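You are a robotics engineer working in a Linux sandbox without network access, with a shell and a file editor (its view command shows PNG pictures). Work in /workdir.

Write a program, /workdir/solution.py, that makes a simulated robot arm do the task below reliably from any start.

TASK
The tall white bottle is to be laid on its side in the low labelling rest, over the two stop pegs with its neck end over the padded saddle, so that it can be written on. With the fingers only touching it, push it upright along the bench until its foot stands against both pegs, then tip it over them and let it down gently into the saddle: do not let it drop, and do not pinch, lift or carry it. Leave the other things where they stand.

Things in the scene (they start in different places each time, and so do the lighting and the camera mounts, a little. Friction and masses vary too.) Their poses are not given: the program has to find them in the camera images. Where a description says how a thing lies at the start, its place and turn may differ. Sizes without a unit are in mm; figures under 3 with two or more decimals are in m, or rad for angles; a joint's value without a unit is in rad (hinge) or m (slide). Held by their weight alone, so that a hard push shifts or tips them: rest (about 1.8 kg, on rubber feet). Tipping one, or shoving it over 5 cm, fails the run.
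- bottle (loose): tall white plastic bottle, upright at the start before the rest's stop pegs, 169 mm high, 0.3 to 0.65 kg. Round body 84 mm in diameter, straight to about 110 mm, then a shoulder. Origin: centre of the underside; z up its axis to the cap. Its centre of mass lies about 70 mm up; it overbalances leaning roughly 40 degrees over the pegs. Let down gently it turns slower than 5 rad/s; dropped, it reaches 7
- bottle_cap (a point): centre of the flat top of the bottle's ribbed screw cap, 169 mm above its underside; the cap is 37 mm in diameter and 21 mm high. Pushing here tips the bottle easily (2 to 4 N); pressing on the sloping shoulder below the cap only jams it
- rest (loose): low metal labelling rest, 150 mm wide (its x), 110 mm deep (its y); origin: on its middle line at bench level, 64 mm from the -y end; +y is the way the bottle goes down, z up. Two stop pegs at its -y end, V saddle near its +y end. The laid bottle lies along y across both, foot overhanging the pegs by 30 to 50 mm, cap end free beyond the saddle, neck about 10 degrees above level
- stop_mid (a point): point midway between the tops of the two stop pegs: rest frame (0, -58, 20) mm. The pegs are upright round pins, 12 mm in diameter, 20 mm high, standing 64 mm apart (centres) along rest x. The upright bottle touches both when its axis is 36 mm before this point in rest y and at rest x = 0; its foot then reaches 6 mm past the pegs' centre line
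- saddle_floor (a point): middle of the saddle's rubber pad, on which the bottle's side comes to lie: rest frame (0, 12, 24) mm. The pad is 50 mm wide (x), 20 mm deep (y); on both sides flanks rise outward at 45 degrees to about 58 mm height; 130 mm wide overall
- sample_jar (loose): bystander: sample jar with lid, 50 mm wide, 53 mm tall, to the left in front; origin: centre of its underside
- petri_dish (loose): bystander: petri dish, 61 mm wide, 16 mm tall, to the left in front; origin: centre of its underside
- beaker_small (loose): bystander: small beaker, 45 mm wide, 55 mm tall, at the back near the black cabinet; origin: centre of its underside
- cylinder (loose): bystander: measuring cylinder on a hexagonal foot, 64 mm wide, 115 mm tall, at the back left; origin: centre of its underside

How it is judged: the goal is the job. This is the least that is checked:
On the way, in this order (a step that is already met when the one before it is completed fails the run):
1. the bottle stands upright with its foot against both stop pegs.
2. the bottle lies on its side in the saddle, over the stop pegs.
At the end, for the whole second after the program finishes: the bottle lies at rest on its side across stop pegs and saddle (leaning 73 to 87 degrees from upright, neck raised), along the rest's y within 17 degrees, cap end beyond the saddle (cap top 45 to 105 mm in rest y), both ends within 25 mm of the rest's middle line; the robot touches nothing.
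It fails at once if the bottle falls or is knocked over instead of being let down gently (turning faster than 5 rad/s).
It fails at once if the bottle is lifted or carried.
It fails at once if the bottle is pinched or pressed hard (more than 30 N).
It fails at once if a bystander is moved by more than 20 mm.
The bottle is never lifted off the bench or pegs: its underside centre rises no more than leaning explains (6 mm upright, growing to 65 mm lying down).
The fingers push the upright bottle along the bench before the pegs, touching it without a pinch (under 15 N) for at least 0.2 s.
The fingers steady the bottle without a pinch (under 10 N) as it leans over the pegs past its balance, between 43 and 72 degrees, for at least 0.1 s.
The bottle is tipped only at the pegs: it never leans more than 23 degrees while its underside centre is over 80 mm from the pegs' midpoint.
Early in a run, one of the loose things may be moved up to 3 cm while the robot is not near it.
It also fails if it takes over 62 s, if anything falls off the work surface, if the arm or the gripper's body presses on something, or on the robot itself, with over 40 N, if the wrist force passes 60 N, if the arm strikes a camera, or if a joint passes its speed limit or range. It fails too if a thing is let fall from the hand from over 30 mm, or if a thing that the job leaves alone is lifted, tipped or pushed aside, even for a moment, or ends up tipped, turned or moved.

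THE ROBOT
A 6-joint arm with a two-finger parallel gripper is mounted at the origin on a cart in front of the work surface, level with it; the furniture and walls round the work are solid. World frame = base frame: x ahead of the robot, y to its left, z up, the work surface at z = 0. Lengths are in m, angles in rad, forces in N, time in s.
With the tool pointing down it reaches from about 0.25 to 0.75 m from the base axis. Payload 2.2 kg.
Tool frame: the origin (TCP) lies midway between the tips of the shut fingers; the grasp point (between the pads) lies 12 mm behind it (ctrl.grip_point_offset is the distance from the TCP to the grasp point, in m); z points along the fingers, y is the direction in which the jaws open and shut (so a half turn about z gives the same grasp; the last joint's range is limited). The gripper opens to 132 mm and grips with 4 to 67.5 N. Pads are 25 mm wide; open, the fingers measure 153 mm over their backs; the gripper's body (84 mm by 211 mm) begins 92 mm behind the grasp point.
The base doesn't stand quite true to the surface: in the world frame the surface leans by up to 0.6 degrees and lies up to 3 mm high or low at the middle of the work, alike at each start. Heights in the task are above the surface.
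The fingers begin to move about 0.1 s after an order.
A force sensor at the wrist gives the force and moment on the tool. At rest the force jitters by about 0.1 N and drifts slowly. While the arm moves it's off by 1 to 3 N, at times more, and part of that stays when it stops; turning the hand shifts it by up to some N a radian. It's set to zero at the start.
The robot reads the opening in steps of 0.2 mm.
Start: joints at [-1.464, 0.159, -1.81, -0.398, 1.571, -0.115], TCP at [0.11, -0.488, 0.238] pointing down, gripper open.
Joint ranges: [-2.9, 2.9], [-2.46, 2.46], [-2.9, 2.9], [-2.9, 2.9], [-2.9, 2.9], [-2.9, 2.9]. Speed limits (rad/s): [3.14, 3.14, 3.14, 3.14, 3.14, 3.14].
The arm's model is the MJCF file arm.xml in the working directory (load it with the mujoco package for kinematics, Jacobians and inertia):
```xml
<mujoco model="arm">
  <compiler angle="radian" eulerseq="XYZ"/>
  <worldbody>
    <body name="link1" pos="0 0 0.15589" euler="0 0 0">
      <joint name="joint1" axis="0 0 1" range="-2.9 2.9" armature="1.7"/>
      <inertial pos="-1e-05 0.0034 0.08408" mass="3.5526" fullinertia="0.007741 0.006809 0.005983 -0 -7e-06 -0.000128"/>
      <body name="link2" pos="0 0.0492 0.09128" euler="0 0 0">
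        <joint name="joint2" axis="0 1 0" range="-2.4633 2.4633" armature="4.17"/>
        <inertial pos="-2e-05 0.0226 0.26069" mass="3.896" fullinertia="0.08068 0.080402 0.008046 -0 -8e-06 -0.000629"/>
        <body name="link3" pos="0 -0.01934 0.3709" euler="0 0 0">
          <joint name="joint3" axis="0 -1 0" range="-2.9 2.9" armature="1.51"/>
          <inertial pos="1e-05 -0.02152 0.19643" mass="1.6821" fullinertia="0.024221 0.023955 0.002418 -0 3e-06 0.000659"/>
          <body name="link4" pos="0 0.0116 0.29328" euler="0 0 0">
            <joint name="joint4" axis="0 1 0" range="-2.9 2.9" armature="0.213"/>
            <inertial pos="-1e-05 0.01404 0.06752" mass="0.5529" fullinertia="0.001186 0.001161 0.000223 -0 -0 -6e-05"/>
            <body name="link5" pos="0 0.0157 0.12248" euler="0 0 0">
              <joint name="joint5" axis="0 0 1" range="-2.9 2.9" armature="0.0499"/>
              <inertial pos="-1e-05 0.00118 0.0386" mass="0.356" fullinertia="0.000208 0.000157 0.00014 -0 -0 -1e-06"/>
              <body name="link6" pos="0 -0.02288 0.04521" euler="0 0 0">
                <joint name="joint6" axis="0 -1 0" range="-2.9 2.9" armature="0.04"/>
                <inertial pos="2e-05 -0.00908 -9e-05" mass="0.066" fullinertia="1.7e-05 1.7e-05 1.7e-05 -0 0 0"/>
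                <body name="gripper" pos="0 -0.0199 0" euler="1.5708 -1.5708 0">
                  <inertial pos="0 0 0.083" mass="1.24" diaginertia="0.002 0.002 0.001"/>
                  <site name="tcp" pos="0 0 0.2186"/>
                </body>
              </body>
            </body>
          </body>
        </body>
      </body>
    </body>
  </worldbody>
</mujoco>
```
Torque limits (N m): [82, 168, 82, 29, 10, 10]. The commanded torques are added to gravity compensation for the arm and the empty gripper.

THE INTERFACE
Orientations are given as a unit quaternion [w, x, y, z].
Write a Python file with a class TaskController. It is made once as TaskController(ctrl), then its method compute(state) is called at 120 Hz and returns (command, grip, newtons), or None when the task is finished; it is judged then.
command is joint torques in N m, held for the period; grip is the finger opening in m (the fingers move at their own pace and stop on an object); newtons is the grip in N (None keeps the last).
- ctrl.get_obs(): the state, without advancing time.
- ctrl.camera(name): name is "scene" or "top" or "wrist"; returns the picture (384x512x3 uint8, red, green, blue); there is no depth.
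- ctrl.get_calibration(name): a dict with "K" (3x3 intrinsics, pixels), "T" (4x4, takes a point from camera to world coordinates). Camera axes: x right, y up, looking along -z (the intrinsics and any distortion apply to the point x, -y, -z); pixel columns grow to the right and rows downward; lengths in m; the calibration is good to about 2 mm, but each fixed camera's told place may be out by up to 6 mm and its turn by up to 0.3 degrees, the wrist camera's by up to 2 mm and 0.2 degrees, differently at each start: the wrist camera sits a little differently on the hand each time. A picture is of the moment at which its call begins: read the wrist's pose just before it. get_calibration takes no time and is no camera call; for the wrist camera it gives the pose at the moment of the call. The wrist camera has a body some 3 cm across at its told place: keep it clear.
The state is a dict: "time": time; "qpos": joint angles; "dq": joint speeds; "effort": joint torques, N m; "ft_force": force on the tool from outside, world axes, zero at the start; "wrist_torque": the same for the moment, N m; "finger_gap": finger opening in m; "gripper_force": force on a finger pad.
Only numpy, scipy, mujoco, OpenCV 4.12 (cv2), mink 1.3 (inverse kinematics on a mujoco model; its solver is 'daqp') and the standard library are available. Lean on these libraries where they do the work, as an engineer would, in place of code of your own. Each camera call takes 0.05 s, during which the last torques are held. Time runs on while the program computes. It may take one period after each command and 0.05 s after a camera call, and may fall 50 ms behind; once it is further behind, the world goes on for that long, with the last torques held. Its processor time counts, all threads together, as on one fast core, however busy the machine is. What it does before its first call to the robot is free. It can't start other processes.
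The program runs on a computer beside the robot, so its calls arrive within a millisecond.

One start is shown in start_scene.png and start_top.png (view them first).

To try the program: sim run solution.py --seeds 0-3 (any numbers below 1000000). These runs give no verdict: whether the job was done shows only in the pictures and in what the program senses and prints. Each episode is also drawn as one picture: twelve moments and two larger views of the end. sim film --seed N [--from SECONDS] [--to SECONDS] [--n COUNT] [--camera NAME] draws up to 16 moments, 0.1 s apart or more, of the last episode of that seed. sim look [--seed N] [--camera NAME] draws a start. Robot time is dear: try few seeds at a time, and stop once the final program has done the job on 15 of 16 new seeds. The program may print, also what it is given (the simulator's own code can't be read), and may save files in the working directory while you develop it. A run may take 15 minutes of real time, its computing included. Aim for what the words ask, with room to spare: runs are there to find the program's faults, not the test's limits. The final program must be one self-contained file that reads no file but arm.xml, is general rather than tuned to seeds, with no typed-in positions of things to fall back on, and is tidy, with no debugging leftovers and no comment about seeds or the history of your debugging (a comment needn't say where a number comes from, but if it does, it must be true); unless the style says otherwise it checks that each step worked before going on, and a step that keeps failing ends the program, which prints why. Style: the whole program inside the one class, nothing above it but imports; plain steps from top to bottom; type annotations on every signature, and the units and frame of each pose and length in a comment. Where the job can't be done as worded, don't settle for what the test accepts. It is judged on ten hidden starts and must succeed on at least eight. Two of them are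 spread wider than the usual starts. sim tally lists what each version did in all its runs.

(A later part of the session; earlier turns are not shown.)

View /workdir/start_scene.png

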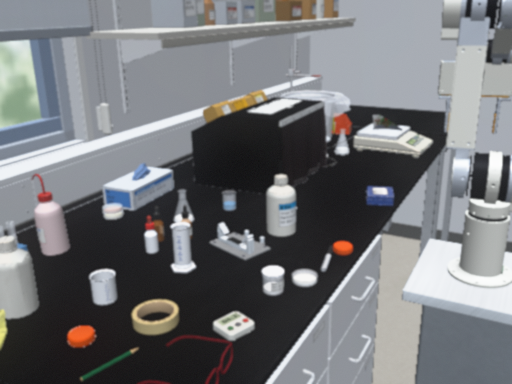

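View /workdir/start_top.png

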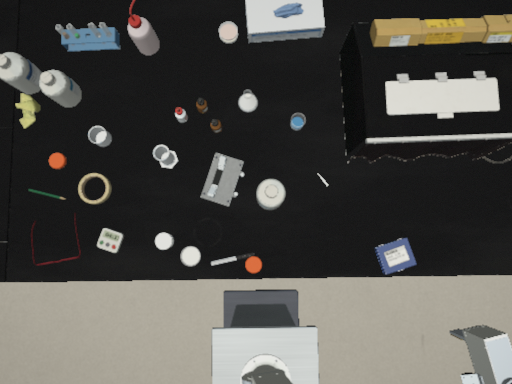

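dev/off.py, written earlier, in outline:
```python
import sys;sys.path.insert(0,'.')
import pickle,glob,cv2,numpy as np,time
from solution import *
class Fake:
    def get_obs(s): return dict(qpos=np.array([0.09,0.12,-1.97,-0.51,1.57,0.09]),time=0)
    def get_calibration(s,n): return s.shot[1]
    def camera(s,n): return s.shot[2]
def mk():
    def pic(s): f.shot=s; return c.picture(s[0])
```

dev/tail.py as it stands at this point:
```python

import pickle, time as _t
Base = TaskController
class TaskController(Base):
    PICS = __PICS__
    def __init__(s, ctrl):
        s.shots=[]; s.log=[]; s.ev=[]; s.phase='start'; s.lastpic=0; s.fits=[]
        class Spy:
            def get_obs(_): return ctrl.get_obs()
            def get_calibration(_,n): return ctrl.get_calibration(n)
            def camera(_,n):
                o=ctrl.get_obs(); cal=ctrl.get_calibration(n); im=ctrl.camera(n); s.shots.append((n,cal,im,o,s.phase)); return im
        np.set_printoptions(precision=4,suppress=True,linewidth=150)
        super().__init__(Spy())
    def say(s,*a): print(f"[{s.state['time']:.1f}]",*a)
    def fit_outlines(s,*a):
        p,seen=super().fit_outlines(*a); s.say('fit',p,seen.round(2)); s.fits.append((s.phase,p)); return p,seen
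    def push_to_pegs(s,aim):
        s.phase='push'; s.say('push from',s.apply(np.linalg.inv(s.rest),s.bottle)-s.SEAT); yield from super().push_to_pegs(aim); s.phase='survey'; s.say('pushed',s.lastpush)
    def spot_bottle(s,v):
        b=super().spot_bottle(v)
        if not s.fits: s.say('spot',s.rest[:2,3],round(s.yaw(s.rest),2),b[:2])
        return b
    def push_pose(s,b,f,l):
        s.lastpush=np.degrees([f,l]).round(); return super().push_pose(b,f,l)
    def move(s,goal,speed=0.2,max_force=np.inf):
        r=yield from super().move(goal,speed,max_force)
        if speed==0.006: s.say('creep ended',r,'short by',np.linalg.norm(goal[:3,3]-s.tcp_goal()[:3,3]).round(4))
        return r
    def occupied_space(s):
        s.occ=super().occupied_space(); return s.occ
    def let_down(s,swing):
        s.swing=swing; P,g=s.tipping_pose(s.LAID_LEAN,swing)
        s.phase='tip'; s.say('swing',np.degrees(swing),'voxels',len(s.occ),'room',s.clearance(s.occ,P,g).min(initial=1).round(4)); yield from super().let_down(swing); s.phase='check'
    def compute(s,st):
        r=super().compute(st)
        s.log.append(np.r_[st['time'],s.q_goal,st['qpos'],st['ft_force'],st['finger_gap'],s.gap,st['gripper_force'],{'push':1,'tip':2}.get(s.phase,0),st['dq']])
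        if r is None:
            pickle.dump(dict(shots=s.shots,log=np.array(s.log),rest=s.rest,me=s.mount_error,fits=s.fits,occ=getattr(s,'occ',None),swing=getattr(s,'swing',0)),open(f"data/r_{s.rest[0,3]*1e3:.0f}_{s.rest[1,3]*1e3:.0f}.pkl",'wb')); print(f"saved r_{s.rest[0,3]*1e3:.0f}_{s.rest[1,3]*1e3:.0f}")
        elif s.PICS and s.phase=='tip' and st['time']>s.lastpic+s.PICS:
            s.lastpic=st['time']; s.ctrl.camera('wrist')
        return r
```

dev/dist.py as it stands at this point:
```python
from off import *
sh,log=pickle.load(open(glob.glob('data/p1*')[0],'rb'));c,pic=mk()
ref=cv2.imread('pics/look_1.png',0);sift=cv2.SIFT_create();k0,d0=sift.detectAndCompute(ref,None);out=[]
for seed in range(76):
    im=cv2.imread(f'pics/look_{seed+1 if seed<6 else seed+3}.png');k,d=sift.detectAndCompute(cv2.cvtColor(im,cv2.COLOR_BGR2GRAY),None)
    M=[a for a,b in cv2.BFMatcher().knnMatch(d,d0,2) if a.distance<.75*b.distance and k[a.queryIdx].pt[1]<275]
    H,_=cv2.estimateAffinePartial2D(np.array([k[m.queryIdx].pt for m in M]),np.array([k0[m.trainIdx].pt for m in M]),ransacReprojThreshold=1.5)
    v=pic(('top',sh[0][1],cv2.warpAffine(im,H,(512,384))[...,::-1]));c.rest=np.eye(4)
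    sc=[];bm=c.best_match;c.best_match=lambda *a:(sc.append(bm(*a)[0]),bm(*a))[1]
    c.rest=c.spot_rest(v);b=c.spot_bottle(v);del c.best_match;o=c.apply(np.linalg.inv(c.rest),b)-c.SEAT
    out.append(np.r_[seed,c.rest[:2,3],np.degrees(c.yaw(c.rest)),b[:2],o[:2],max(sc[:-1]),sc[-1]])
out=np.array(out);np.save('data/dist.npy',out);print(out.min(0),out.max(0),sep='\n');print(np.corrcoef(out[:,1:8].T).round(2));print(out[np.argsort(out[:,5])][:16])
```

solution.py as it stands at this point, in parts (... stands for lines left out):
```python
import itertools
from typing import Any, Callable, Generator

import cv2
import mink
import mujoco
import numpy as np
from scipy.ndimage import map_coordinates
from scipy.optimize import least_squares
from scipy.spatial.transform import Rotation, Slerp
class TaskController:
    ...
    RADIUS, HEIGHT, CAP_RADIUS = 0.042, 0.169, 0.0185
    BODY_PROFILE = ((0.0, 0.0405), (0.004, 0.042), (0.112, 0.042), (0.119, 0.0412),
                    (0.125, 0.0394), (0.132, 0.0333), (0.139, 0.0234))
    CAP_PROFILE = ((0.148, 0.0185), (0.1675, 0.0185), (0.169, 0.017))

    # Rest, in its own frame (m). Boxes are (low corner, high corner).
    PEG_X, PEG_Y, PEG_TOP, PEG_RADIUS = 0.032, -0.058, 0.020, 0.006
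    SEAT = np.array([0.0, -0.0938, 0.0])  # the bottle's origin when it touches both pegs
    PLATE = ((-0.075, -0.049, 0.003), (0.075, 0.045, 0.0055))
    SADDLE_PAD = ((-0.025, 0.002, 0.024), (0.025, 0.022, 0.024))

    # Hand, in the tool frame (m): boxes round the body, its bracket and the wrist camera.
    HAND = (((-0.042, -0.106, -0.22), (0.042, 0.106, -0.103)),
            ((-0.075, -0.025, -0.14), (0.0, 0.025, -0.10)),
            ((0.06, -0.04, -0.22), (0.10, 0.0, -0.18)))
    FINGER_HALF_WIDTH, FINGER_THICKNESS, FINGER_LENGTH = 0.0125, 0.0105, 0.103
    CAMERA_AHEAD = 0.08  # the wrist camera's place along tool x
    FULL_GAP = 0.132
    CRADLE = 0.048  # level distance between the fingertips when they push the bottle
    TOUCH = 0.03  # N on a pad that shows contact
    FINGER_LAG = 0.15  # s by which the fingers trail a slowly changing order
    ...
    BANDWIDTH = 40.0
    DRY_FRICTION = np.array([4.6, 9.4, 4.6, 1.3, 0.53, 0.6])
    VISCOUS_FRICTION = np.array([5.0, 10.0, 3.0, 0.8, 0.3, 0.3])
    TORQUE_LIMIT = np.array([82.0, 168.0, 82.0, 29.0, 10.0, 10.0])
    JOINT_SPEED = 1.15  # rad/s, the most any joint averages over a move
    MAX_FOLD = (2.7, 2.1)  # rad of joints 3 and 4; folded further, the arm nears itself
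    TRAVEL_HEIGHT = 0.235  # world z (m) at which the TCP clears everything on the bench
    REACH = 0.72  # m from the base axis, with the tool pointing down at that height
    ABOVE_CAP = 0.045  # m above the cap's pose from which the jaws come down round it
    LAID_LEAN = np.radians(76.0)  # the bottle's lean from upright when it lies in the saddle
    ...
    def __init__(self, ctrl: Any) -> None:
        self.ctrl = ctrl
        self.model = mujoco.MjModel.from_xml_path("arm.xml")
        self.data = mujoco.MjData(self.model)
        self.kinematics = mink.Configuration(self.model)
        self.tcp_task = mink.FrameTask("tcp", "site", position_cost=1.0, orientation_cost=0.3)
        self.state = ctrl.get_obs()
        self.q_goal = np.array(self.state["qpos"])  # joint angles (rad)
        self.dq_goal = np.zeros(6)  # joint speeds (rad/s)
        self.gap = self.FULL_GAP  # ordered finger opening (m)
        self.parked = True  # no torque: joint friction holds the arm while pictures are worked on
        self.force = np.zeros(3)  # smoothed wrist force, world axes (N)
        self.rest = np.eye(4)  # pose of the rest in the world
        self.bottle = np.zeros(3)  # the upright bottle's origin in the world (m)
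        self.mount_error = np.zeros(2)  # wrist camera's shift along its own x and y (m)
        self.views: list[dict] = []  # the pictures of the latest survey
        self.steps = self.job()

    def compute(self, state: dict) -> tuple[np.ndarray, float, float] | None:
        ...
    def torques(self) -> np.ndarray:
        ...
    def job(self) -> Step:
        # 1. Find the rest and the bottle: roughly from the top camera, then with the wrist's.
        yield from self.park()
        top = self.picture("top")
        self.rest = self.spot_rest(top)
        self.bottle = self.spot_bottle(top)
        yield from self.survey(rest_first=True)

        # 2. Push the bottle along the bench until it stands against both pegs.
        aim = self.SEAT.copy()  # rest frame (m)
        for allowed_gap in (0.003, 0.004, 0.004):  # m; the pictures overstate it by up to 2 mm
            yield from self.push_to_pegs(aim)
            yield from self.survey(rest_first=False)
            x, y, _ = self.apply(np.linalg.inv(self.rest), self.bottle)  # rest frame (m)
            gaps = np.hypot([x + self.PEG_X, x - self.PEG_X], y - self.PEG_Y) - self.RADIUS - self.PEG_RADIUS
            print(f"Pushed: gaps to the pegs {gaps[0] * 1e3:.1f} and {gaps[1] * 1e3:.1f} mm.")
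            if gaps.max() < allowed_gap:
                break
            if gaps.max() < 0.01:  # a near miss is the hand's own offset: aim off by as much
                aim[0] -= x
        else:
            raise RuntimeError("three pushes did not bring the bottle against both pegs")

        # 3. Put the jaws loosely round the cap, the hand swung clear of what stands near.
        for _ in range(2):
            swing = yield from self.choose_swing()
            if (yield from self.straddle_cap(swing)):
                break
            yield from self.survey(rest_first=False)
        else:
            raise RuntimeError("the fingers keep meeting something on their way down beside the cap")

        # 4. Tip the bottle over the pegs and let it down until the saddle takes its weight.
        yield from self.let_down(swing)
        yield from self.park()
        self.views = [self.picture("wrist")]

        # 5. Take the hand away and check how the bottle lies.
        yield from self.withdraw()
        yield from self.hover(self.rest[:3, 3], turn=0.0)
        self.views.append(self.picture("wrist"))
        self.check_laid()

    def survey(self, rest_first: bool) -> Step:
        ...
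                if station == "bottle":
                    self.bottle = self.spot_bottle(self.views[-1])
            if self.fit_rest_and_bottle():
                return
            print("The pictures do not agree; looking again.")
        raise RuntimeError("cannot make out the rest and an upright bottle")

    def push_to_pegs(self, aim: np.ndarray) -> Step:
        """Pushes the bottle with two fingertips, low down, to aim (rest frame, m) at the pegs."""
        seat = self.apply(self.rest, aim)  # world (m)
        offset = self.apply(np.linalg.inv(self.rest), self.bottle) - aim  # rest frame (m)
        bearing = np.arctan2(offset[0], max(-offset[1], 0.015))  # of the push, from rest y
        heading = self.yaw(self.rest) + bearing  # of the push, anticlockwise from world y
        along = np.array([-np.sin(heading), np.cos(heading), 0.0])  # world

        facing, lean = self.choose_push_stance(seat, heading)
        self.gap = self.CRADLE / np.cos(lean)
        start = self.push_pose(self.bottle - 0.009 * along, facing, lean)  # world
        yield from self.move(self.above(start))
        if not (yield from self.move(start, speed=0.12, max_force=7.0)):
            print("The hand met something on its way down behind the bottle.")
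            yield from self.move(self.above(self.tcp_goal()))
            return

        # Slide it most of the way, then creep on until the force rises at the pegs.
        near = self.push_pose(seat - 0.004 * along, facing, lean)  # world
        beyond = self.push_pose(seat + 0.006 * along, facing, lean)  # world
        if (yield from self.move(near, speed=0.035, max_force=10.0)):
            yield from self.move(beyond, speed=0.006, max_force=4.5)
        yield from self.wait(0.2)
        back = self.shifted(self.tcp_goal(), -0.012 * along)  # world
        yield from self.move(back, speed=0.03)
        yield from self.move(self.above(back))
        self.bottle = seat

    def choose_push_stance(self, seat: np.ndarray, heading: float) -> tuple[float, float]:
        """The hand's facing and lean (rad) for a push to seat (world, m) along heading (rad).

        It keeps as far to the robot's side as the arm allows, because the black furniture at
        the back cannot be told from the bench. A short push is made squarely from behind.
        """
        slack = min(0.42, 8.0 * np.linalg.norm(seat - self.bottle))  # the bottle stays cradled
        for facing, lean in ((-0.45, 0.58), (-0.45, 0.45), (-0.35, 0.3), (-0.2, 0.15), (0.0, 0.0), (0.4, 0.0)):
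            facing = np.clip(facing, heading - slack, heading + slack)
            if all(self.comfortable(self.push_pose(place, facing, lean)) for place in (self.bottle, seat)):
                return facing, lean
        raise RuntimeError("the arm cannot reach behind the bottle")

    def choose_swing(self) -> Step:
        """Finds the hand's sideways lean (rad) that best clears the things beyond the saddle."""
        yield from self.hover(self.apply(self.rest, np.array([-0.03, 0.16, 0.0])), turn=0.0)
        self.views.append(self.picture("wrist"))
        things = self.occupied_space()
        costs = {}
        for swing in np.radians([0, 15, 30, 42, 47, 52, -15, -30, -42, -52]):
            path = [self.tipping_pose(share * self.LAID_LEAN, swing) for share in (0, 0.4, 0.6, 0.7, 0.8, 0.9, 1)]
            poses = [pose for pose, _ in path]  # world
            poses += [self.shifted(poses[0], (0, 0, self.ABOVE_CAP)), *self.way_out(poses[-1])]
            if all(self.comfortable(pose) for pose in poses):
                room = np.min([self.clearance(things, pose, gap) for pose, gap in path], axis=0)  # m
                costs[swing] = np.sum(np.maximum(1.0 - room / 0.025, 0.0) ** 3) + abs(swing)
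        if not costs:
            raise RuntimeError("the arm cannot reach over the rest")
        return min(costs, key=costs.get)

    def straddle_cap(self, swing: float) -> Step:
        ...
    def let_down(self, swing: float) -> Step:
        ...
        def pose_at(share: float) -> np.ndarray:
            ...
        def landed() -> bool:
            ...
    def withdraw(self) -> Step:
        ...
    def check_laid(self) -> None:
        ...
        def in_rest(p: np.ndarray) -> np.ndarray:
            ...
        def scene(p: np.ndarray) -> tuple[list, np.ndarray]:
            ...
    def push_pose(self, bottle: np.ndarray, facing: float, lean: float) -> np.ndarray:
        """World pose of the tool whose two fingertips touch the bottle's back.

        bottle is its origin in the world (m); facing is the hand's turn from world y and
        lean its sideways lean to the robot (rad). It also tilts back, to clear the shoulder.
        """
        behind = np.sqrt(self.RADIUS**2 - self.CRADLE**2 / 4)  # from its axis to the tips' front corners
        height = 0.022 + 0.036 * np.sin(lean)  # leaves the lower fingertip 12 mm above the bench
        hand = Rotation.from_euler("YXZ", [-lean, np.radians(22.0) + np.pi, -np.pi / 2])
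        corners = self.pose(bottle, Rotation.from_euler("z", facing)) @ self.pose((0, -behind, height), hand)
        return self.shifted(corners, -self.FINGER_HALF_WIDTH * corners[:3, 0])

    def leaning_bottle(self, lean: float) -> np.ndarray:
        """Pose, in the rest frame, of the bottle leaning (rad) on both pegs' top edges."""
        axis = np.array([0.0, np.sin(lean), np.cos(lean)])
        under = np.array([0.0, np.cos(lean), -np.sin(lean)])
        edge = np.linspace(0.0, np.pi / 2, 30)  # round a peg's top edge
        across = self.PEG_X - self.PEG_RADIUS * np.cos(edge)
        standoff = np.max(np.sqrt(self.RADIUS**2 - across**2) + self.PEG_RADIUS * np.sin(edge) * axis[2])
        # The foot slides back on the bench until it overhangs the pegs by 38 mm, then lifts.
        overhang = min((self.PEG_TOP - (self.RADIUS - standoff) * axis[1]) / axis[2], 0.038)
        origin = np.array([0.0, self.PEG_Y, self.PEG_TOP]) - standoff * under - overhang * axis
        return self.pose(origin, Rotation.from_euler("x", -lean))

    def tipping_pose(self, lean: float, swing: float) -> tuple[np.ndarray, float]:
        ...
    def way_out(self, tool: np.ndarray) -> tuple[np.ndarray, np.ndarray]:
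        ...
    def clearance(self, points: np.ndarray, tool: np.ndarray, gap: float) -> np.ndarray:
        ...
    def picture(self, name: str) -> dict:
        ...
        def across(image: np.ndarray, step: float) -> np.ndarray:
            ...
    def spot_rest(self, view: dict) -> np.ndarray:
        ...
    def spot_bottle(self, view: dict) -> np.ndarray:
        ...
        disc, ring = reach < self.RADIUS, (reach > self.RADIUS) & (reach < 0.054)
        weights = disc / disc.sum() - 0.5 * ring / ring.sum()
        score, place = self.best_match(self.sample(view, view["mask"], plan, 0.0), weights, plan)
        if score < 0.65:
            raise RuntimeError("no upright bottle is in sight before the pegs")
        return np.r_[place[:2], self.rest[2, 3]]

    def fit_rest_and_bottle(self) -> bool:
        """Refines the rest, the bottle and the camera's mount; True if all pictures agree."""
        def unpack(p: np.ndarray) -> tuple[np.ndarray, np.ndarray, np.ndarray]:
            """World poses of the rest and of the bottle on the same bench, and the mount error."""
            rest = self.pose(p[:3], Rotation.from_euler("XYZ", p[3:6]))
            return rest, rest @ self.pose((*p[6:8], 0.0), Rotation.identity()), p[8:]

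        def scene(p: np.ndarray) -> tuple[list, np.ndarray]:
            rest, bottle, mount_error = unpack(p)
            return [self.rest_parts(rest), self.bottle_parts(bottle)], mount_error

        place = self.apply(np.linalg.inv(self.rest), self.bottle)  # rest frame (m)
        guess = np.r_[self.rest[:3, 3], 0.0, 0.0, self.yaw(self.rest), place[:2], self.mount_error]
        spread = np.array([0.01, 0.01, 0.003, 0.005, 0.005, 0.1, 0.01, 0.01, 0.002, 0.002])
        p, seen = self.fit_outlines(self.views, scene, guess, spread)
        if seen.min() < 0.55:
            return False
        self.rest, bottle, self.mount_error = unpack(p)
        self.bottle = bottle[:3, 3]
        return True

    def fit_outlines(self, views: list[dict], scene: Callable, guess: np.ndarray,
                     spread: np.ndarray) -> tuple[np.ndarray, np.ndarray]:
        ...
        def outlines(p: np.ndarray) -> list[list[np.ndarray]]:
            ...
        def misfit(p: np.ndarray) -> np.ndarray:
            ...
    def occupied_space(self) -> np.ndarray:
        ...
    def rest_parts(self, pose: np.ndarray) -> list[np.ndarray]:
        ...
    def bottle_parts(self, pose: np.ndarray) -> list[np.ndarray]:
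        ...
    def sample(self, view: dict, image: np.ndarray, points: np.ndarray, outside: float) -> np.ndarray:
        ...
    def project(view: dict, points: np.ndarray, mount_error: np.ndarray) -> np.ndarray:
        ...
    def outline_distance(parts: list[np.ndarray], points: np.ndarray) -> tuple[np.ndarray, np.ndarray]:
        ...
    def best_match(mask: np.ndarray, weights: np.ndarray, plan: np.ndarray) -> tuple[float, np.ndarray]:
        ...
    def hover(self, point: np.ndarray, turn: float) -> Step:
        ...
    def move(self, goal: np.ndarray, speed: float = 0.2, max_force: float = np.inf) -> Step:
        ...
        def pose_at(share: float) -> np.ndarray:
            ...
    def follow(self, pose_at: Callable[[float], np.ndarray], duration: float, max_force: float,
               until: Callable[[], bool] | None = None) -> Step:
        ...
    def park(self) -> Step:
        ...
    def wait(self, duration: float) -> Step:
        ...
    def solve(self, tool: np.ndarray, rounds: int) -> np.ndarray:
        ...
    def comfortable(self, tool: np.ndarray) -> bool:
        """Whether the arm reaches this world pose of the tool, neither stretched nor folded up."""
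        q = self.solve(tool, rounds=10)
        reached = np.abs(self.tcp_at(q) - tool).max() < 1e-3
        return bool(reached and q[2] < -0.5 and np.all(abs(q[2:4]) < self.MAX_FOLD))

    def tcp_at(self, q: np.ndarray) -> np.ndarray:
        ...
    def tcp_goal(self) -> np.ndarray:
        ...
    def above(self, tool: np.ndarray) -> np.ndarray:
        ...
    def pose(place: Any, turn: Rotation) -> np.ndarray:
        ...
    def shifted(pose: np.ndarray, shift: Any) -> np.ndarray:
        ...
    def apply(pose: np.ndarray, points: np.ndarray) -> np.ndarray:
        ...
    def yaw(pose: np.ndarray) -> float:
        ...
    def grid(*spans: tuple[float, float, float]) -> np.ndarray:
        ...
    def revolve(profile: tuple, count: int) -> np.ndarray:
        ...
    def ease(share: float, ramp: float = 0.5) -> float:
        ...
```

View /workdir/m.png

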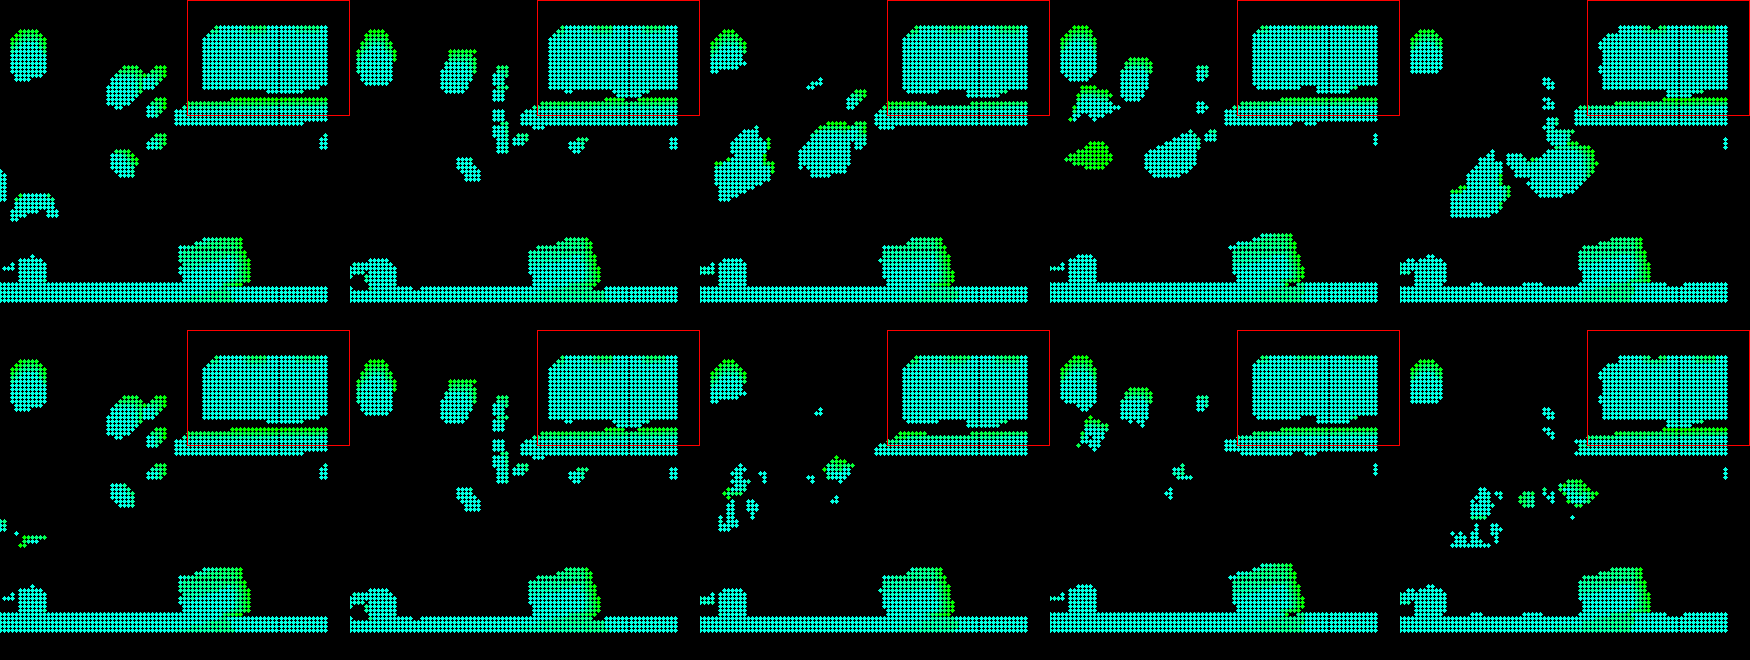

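```bash
cd /workdir; python - <<'E'
import sys;sys.path.insert(0,'dev')
from off import *
sh,log=pickle.load(open(glob.glob('data/p1*')[0],'rb'))
def ray(s,uv):
    K,T=s[1]['K'],s[1]['T'];d=T[:3,:3]@np.array([(uv[0]-K[0,2])/K[0,0],-(uv[1]-K[1,2])/K[1,1],-1]);return T[:3,3],d/np.linalg.norm(d)
rs=[ray(sh[0],(378.5,143.1)),ray(sh[1],(272.5-3.1,118.5-2.1))]
A=sum(np.eye(3)-np.outer(d,d) for o,d in rs);b=sum((np.eye(3)-np.outer(d,d))@o for o,d in rs);print(np.linalg.solve(A,b))
s=open('solution.py').read()
def rep(a,b):
    global s
    assert s.count(a)==1,(s.count(a),a); s=s.replace(a,b)
def between(a,b,new):
    global s
    i=s.index(a);j=s.index(b,i);s=s[:i]+new+s[j:]
rep('''    # Hand, in the tool''','''    CABINET_HEIGHT = 0.25  # m; a white rail runs along the black cabinet's top front edge

    # Hand, in the tool''')
rep('''        self.mount_error = np.zeros(2)''','''        self.cabinet = np.zeros((0, 3))  # world points (m) that fill the cabinet's near corner
        self.mount_error = np.zeros(2)''')
rep('''        self.bottle = self.spot_bottle(top)
''','''        self.bottle = self.spot_bottle(top)
        self.cabinet = self.spot_cabinet(top)
''')
between("    def push_to_pegs","    def choose_swing",'''    def push_to_pegs(self, aim: np.ndarray) -> Step:
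        """Pushes the bottle with two fingertips, low down, towards aim (rest frame, m)."""
        goal, along, facing, lean = self.choose_push(aim)
        start, near, beyond = (self.push_pose(place, facing, lean) for place in  # world
                               (self.bottle - 0.009 * along, goal - 0.004 * along, goal + 0.006 * along))
        self.gap = self.CRADLE / np.cos(lean)
        yield from self.move(self.above(start))
        if not (yield from self.move(start, speed=0.12, max_force=7.0)):
            print("The hand met something on its way down behind the bottle.")
            self.cabinet += (-0.02, 0.02, 0.0)  # give it a wider berth (world, m)
            yield from self.move(self.above(self.tcp_goal()))
            return

        # Slide it most of the way, then creep on until the force rises at the pegs.
        if (yield from self.move(near, speed=0.035, max_force=11.0)):
            yield from self.move(beyond, speed=0.006, max_force=4.0)
        yield from self.wait(0.2)
        back = self.shifted(self.tcp_goal(), -0.012 * along)  # world
        yield from self.move(back, speed=0.03)
        yield from self.move(self.above(back))
        self.bottle = goal

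    def choose_push(self, aim: np.ndarray) -> tuple[np.ndarray, np.ndarray, float, float]:
        """The push's goal (world, m) and direction (world), and the hand's facing and lean (rad).

        Squarely from behind is best. Near the cabinet the hand turns and leans to the robot's
        side, and if that is not enough this push only takes the bottle half way, slantwise.
        """
        offset = self.apply(np.linalg.inv(self.rest), self.bottle) - aim  # rest frame (m)
        distance = np.linalg.norm(offset)
        straight = self.yaw(self.rest) + np.arctan2(offset[0], max(-offset[1], 0.015))  # from world y
        stances = ((0.0, 0.0), (-0.3, 0.0), (0.25, 0.15), (0.42, 0.3), (0.42, 0.45), (0.42, 0.58))
        options = []
        for slant, (turn, lean) in itertools.product((0.0, 0.3, 0.55), stances):  # rad
            along = np.array([-np.sin(straight - slant), np.cos(straight - slant), 0.0])
            goal = self.bottle + 0.5 * distance * along if slant else self.apply(self.rest, aim)
            facing = straight - slant - turn
            start = self.push_pose(self.bottle - 0.009 * along, facing, lean)  # world
            room = self.clearance(self.cabinet, start, self.CRADLE).min(initial=1.0)  # m
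            cost = 10.0 * max(1.0 - room / 0.03, 0.0) ** 3 + abs(turn) + lean + (3.0 + slant if slant else 0.0)
            options.append((cost, goal, along, facing, lean))
        for _, goal, along, facing, lean in sorted(options, key=itemgetter(0)):
            if all(self.comfortable(self.push_pose(place, facing, lean)) for place in (self.bottle, goal)):
                return goal, along, facing, lean
        raise RuntimeError("the arm cannot reach behind the bottle")

''')
rep("import itertools\n","import itertools\nfrom operator import itemgetter\n")
rep('''        hand = Rotation.from_euler("YXZ", [-lean, np.radians(22.0) + np.pi, -np.pi / 2])''','''        tilt = np.radians(25.0) - 0.09 * lean  # leaning, it needs less to clear the shoulder
        hand = Rotation.from_euler("YXZ", [-lean, tilt + np.pi, -np.pi / 2])''')
rep('''    def fit_rest_and_bottle''','''    def spot_cabinet(self, view: dict) -> np.ndarray:
        """World points (m) that fill the cabinet's corner, found by the left end of its rail."""
        cell = 0.003
        plan = self.grid((0.4, 1.0, cell), (-0.65, 0.2, cell), (self.CABINET_HEIGHT, 1, 1))[:, :, 0]  # world
        patch = self.grid((-0.12, 0.121, cell), (-0.12, 0.121, cell), (0, 1, 1))[:, :, 0]
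        across, along = abs(patch[..., 0]), patch[..., 1]  # from the rail's end, world axes (m)
        rail = (across < 0.005) & (along < 0)
        beside = (across > 0.014) & (across < 0.03) & (along < 0)
        past = (across < 0.005) & (along > 0) & (along < 0.03)
        weights = rail / rail.sum() - beside / beside.sum() - 0.3 * past / past.sum()
        score, corner = self.best_match(self.sample(view, view["mask"], plan, 0.0), weights, plan)
        if score < 0.6:
            print("The cabinet is not in sight; relying on the force sensor behind the bottle.")
            return np.zeros((0, 3))
        return corner + self.grid((-0.006, 0.15, 0.01), (0.0, -0.2, -0.01), (0.01, -0.24, -0.01)).reshape(-1, 3)

    def fit_rest_and_bottle''')
open('solution.py','w').write(s)
t=open('dev/tail.py').read()
t=t.replace("    def push_pose(s,b,f,l):\n        s.lastpush=np.degrees([f,l]).round(); return super().push_pose(b,f,l)","    def choose_push(s,a):\n        r=super().choose_push(a); s.lastpush=(r[0].round(3),np.degrees(r[2:]).round(),'cab',s.cabinet[:1],s.clearance(s.cabinet,s.push_pose(s.bottle-.009*r[1],*r[2:]),.048).min(initial=1).round(3)); return r")
open('dev/tail.py','w').write(t)
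d=open('dev/dist.py').read()
d=d.replace("    out.append(np.r_[seed","    c.best_match=lambda *a:(s2.append(bm(*a)[0]),bm(*a))[1];s2=[];cab=c.spot_cabinet(v);del c.best_match;CAB.append(np.r_[cab[0],s2])\n    out.append(np.r_[seed").replace("out=[]","out=[];CAB=[]")
d=d[:d.index("out=np.array(out)")]+"CAB=np.array(CAB);print(CAB.min(0),CAB.max(0),CAB.mean(0))\nfor f in glob.glob('data/r_*'): print(c.spot_cabinet(pic(pickle.load(open(f,'rb'))['shots'][0]))[0])\n"
open('dev/dist2.py','w').write(d)
E
python dev/dist2.py
cat > dev/mc3.py <<'E'
from off import *
from collections import Counter
c,pic=mk();rng=np.random.default_rng(0)
G=c.grid((-0.006, 0.15, 0.01), (0.0, -0.2, -0.01), (0.01, -0.24, -0.01)).reshape(-1,3);true=G+[.674,-.272,.25]
def push(rest,off):
    c.cabinet=true+np.r_[rng.uniform(-.008,.008,2),0];c.rest=rest;c.bottle=c.apply(rest,c.SEAT+off);o=[c.bottle[:2].round(3)];rooms=[]
    for k in range(3):
        goal,al,f,l=c.choose_push(c.SEAT);room=c.clearance(true,c.push_pose(c.bottle-.009*al,f,l),.048).min();rooms.append(room)
        b=c.apply(np.linalg.inv(rest),c.bottle)-c.SEAT;o.append((round(np.degrees(l)),round(room*1e3),round(np.degrees(np.arctan2(b[0],-b[1])))))
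        if np.linalg.norm(goal-c.apply(rest,c.SEAT))<1e-6:break
        c.bottle=goal+.006*al
    return o,min(rooms)
for r in np.load('data/dist.npy'):
    o,m=push(c.pose((*r[1:3],0),Rotation.from_euler('z',r[3],degrees=True)),np.r_[r[6:8],0])
    if o[1][0]>0:print(r[0],*o)
for w in (1,1.3):
    res=[]
    for i in range(400):
        u=rng.uniform(-1,1,5)*w
        res.append(push(c.pose((.57+.1*u[0],.09+.14*u[1],0),Rotation.from_euler('z',-.14+.25*u[2])),np.array([.024*u[3],-.087-.027*u[4],0])))
    print(w,'hit',np.mean([m==0 for o,m in res]),Counter((len(o)-1,o[1][0]) for o,m in res))
    for o,m in res:
        if m<.003 or len(o)>2:print('  ',*o)
E
python dev/mc3.py
```

```text
[ 0.6692 -0.266   0.2621]
[ 0.661  -0.272   0.26    0.9865] [ 0.67  -0.263  0.26   1.   ] [ 0.6656 -0.2672  0.26    0.9945]
[ 0.667 -0.269  0.26 ]
[ 0.664 -0.269  0.26 ]
[ 0.664 -0.269  0.26 ]
[ 0.658 -0.266  0.26 ]
[ 0.664 -0.26   0.26 ]
[ 0.664 -0.266  0.26 ]
[ 0.667 -0.269  0.26 ]
1.0 [ 0.565 -0.114] (9, 35, -3)
6.0 [ 0.591 -0.1  ] (9, 16, 14)
9.0 [ 0.604 -0.106] (26, 34, 10)
17.0 [ 0.591 -0.159] (9, 36, -9)
24.0 [ 0.608 -0.082] (17, 61, 1)
26.0 [ 0.576 -0.186] (17, 35, 13)
27.0 [ 0.559 -0.204] (9, 29, 19)
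35.0 [ 0.621 -0.192] (26, 24, -7)
36.0 [ 0.561 -0.164] (9, 43, 6)
37.0 [ 0.609 -0.211] (26, 35, 0)
38.0 [ 0.588 -0.186] (17, 25, 15)
41.0 [ 0.695 -0.147] (33, 23, 5) (33, 12, 34) (33, 18, 67)
42.0 [ 0.605 -0.159] (17, 40, -7)
43.0 [ 0.577 -0.27 ] (17, 39, 4)
45.0 [ 0.602 -0.102] (17, 35, 3)
46.0 [ 0.605 -0.172] (33, 48, 14)
49.0 [ 0.607 -0.099] (17, 43, 2)
54.0 [ 0.599 -0.157] (17, 51, -6)
56.0 [ 0.585 -0.112] (9, 14, 7)
58.0 [ 0.567 -0.167] (9, 40, 12)
64.0 [ 0.623 -0.18 ] (26, 30, 9)
69.0 [ 0.64  -0.133] (26, 25, -5)
72.0 [ 0.621 -0.183] (17, 25, 4)
74.0 [ 0.571 -0.094] (9, 41, 4)
75.0 [ 0.518 -0.203] (9, 54, 16)
1 hit 0.02 Counter({(1, 0): 290, (1, 9): 38, (1, 17): 33, (1, 26): 13, (1, 33): 13, (2, 26): 6, (2, 33): 4, (3, 33): 3})
   [ 0.648 -0.218] (33, 19, 8) (33, 22, 27) (9, 0, 60)
   [ 0.636 -0.146] (26, 29, 8) (33, 16, 28)
   [ 0.68  -0.147] (33, 26, 11) (33, 16, 40) (33, 29, 73)
   [ 0.648 -0.135] (26, 30, 13) (33, 19, 33)
   [ 0.651 -0.194] (33, 29, 11) (9, 0, 41)
   [ 0.666 -0.192] (26, 26, -9) (9, 0, 23)
   [ 0.65  -0.238] (26, 27, 9) (9, 0, 38)
   [ 0.685 -0.137] (33, 27, 9) (33, 21, 38) (26, 31, 71)
   [ 0.646 -0.208] (26, 35, -2) (9, 0, 28)
   [ 0.66 -0.24] (33, 17, 7) (9, 0, 36)
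   [ 0.668 -0.232] (33, 8, 9) (9, 0, 38)
   [ 0.659 -0.133] (26, 32, 10) (33, 20, 30)
   [ 0.677 -0.169] (33, 22, 12) (9, 0, 43)
Traceback (most recent call last):
  File "/workdir/dev/mc3.py", line 20, in <module>
    res.append(push(c.pose((.57+.1*u[0],.09+.14*u[1],0),Rotation.from_euler('z',-.14+.25*u[2])),np.array([.024*u[3],-.087-.027*u[4],0])))
               ~~~~^^^^^^^^^^^^^^^^^^^^^^^^^^^^^^^^^^^^^^^^^^^^^^^^^^^^^^^^^^^^^^^^^^^^^^^^^^^^^^^^^^^^^^^^^^^^^^^^^^^^^^^^^^^^^^^^^^^^^
  File "/workdir/dev/mc3.py", line 8, in push
    goal,al,f,l=c.choose_push(c.SEAT);room=c.clearance(true,c.push_pose(c.bottle-.009*al,f,l),.048).min();rooms.append(room)
                ~~~~~~~~~~~~~^^^^^^^^
  File "/workdir/solution.py", line 227, in choose_push
    raise RuntimeError("the arm cannot reach behind the bottle")
RuntimeError: the arm cannot reach behind the bottle
```

```bash
cd /workdir; python - <<'E'
s=open('solution.py').read()
def rep(a,b):
    global s
    assert s.count(a)==1,(s.count(a),a); s=s.replace(a,b)
def between(a,b,new):
    global s
    i=s.index(a);j=s.index(b,i);s=s[:i]+new+s[j:]
between("    def push_to_pegs","    def choose_swing",'''    def push_to_pegs(self, aim: np.ndarray) -> Step:
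        """Pushes the bottle with two fingertips, low down, to aim (rest frame, m) at the pegs."""
        offset = self.apply(np.linalg.inv(self.rest), self.bottle) - aim  # rest frame (m)
        offset[1] = min(offset[1], -0.015)  # even a small correction is pushed from behind
        first, last = np.linalg.norm(offset) + 0.009, 0.004  # m to go as the slide begins and ends
        stance = self.choose_stance(aim, offset, first)

        def pose_at(share: float) -> np.ndarray:
            return self.push_pose(aim, offset, stance, first + (last - first) * self.ease(share, ramp=0.2))

        self.gap = self.CRADLE / np.cos(stance[2])
        yield from self.move(self.above(pose_at(0.0)))
        if not (yield from self.move(pose_at(0.0), speed=0.12, max_force=7.0)):
            print("The hand met something on its way down behind the bottle.")
            self.cabinet += (-0.02, 0.02, 0.0)  # give it a wider berth (world, m)
            yield from self.move(self.above(self.tcp_goal()))
            return

        # Slide it most of the way, then creep on until the force rises at the pegs.
        if (yield from self.follow(pose_at, 0.5 + first / 0.035, max_force=11.0)):
            yield from self.move(self.push_pose(aim, offset, stance, -0.006), speed=0.006, max_force=4.0)
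            self.bottle = self.apply(self.rest, aim)
        yield from self.wait(0.2)
        back = self.shifted(self.tcp_goal(), -0.012 * self.rest[:3, 1])  # world
        yield from self.move(back, speed=0.03)
        yield from self.move(self.above(back))

    def choose_stance(self, aim: np.ndarray, offset: np.ndarray, first: float) -> tuple[float, float, float]:
        """The push's bend and the hand's turn and lean (rad); the arguments are push_pose's.

        Straight and square is best. Near the cabinet the hand turns and leans to the robot's
        side, and if that is not enough the push bends so as to begin slantwise.
        """
        hands = ((0.0, 0.0), (-0.3, 0.0), (0.25, 0.15), (0.42, 0.3), (0.42, 0.45), (0.42, 0.58))
        paths, costs = {}, {}
        for bend, (turn, lean) in itertools.product((0.0, 0.2, 0.4), hands):
            stance = bend, turn, lean
            paths[stance] = [self.push_pose(aim, offset, stance, to_go) for to_go in np.linspace(first, 0, 5)]
            room = min(self.clearance(self.cabinet, pose, self.CRADLE).min(initial=1.0) for pose in paths[stance])
            costs[stance] = 10.0 * max(1.0 - room / 0.03, 0.0) ** 3 + 4.0 * bend + abs(turn) + lean
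        for stance in sorted(costs, key=costs.get):
            if all(self.comfortable(pose) for pose in paths[stance][::2]):
                return stance
        raise RuntimeError("the arm cannot reach behind the bottle")

''')
rep("from operator import itemgetter\n","")
between("    def push_pose(","    def leaning_bottle",'''    def push_pose(self, aim: np.ndarray, offset: np.ndarray, stance: tuple[float, float, float],
                  to_go: float) -> np.ndarray:
        """World pose of the tool whose two fingertips cradle the bottle to_go (m) short of aim.

        The bottle starts at aim + offset (rest frame, m). The stance (rad) is the angle by
        which its path bends away from the straight line at either end, the hand's turn from
        the path towards the robot's side, and the hand's lean to that side.
        """
        bend, turn, lean = stance
        length = np.linalg.norm(offset)
        line = self.rest @ self.pose(aim, Rotation.from_euler("z", np.arctan2(offset[0], -offset[1])))
        bulge = np.tan(bend) * to_go * (1.0 - to_go / length)  # m sideways from the line
        slant = bend * np.clip(2.0 * to_go / length - 1.0, -1.0, 1.0)
        bottle = line @ self.pose((bulge, -to_go, 0.0), Rotation.from_euler("z", -slant - turn))  # world

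        behind = np.sqrt(self.RADIUS**2 - self.CRADLE**2 / 4)  # m from its axis to the tips' front corners
        height = 0.022 + 0.036 * np.sin(lean)  # m; leaves the lower fingertip 11 mm above the bench
        tilt = np.radians(25.0) - 0.09 * lean  # backwards, so that the hand's body clears the shoulder
        hand = Rotation.from_euler("YXZ", [-lean, tilt + np.pi, -np.pi / 2])
        corners = bottle @ self.pose((0.0, -behind, height), hand)  # world
        return self.shifted(corners, -self.FINGER_HALF_WIDTH * corners[:3, 0])

''')
rep("CABINET_HEIGHT = 0.25 ","CABINET_HEIGHT = 0.26 ")
rep("self.grid((-0.006, 0.15, 0.01), (0.0, -0.2, -0.01), (0.01, -0.24, -0.01))","self.grid((0.0, 0.13, 0.012), (0.0, -0.2, -0.012), (0.0, -0.25, -0.012))")
rep("q = self.solve(tool, rounds=10)","q = self.solve(tool, rounds=12)")
open('solution.py','w').write(s)
t=open('dev/tail.py').read()
i=t.index("    def choose_push");j=t.index("    def move(")
t=t[:i]+"    def choose_stance(s,a,o,f):\n        r=super().choose_stance(a,o,f); s.lastpush=(r,'cab',s.cabinet[:1],s.clearance(s.cabinet,s.push_pose(a,o,r,f),.048).min(initial=1).round(3)); return r\n"+t[j:]
open('dev/tail.py','w').write(t)
E
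cat > dev/mc3.py <<'E'
from off import *
from collections import Counter
from multiprocessing import Pool
c,pic=mk()
G=c.grid((0.0, 0.13, 0.012), (0.0, -0.2, -0.012), (0.0, -0.25, -0.012)).reshape(-1,3);true=c.grid((0,.13,.006),(0,-.2,-.006),(0,-.25,-.006)).reshape(-1,3)+[.667,-.267,.26]
true=true[(true[:,0]<.668)|(true[:,1]>-.268)];q0=c.q_goal.copy()
def push(a):
    rest,off,e=a;c.cabinet=G+[.664,-.266,.26]+np.r_[e,0];c.rest=rest;c.bottle=c.apply(rest,c.SEAT+off);first=np.linalg.norm(off)+.009
    c.q_goal=q0;c.q_goal=c.solve(c.pose((*(c.bottle[:2]*.85),.235),Rotation.from_euler('ZX',[c.yaw(rest)+1.05,np.pi])),20)
    t=time.time()
    try: st=c.choose_stance(c.SEAT,off,first)
    except RuntimeError: return c.bottle[:2].round(3),None,-1,0
    return c.bottle[:2].round(3),st,round(1e3*min(c.clearance(true,c.push_pose(c.SEAT,off,st,g),.055).min() for g in np.linspace(first,0,12))),round(time.time()-t,2)
rng=np.random.default_rng(0)
with Pool(4) as p:
    D=np.load('data/dist.npy');R=p.map(push,[(c.pose((*r[1:3],0),Rotation.from_euler('z',r[3],degrees=True)),np.r_[r[6:8],0],(0,0)) for r in D])
    for i,r in enumerate(R):
        if r[1] is None or r[1][2]>.2 or r[1][1]<0:print(i,*r)
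    for w in (1,1.3):
        A=[]
        for i in range(400):
            u=rng.uniform(-1,1,5)*w;A.append((c.pose((.57+.1*u[0],.09+.14*u[1],0),Rotation.from_euler('z',-.14+.25*u[2])),np.array([.024*u[3],-.087-.027*u[4],0]),rng.uniform(-.006,.006,2)))
        R=p.map(push,A);print(w,'hit',np.mean([r[2]<1 for r in R]),Counter(r[1] for r in R))
        for r in R:
            if r[2]<5:print('  ',*r)
E
OMP_NUM_THREADS=1 python dev/mc3.py
```

```text
6 [ 0.591 -0.1  ] (0.0, 0.42, 0.3) 45 0.06
9 [ 0.604 -0.106] (0.0, 0.42, 0.45) 31 0.06
26 [ 0.576 -0.186] (0.0, 0.42, 0.3) 33 0.06
35 [ 0.621 -0.192] (0.0, 0.42, 0.45) 22 0.06
37 [ 0.609 -0.211] (0.0, 0.42, 0.45) 34 0.05
38 [ 0.588 -0.186] (0.0, 0.42, 0.45) 43 0.05
42 [ 0.605 -0.159] (0.0, 0.42, 0.3) 37 0.06
43 [ 0.577 -0.27 ] (0.0, 0.42, 0.3) 37 0.05
45 [ 0.602 -0.102] (0.0, 0.42, 0.3) 32 0.06
46 [ 0.605 -0.172] (0.0, 0.42, 0.45) 29 0.06
49 [ 0.607 -0.099] (0.0, 0.42, 0.3) 40 0.06
53 [ 0.578 -0.067] (0.0, -0.3, 0.0) 30 0.06
54 [ 0.599 -0.157] (0.0, 0.42, 0.3) 47 0.06
56 [ 0.585 -0.112] (0.0, 0.42, 0.3) 46 0.06
64 [ 0.623 -0.18 ] (0.0, 0.42, 0.45) 27 0.05
69 [ 0.64  -0.133] (0.0, 0.42, 0.45) 22 0.06
72 [ 0.621 -0.183] (0.0, 0.42, 0.45) 40 0.06
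1 hit 0.005 Counter({(0.0, 0.0, 0.0): 283, (0.0, 0.25, 0.15): 48, (0.0, 0.42, 0.3): 28, (0.0, 0.42, 0.45): 16, (0.0, 0.42, 0.58): 9, (0.0, -0.3, 0.0): 8, (0.2, 0.42, 0.58): 5, (0.4, 0.42, 0.58): 2, (0.2, 0.42, 0.45): 1})
   [ 0.695 -0.25 ] (0.0, 0.25, 0.15) 0 0.06
   [ 0.655 -0.194] (0.2, 0.42, 0.58) 4 0.05
   [ 0.674 -0.218] (0.0, 0.0, 0.0) 0 0.06
1.3 hit 0.0475 Counter({(0.0, 0.0, 0.0): 287, (0.0, 0.25, 0.15): 35, (0.0, 0.42, 0.3): 28, (0.0, 0.42, 0.58): 15, (0.0, 0.42, 0.45): 11, (0.0, -0.3, 0.0): 9, (0.4, 0.42, 0.58): 7, None: 4, (0.2, 0.42, 0.58): 2, (0.2, 0.42, 0.45): 1, (0.4, 0.42, 0.45): 1})
   [ 0.682 -0.233] (0.0, 0.25, 0.15) 0 0.06
   [ 0.672 -0.16 ] (0.0, 0.0, 0.0) 0 0.06
   [ 0.678 -0.191] (0.0, 0.0, 0.0) 0 0.05
   [ 0.365 -0.004] None -1 0
   [ 0.698 -0.231] (0.0, 0.0, 0.0) 0 0.05
   [ 0.736 -0.22 ] (0.0, 0.42, 0.3) 0 0.06
   [ 0.7   -0.206] (0.0, 0.25, 0.15) 0 0.06
   [ 0.687 -0.2  ] (0.0, 0.25, 0.15) 0 0.05
   [ 0.652 -0.26 ] (0.0, 0.0, 0.0) 0 0.05
   [0.398 0.03 ] None -1 0
   [0.355 0.087] None -1 0
   [0.353 0.12 ] None -1 0
   [ 0.687 -0.249] (0.0, 0.25, 0.15) 0 0.06
   [ 0.712 -0.172] (0.0, 0.25, 0.15) 0 0.06
   [ 0.68  -0.232] (0.0, 0.25, 0.15) 0 0.05
   [ 0.713 -0.247] (0.0, 0.25, 0.15) 0 0.06
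   [ 0.658 -0.162] (0.0, 0.0, 0.0) 0 0.06
   [ 0.67  -0.271] (0.0, 0.0, 0.0) 0 0.06
   [ 0.655 -0.265] (0.0, 0.0, 0.0) 0 0.05
```

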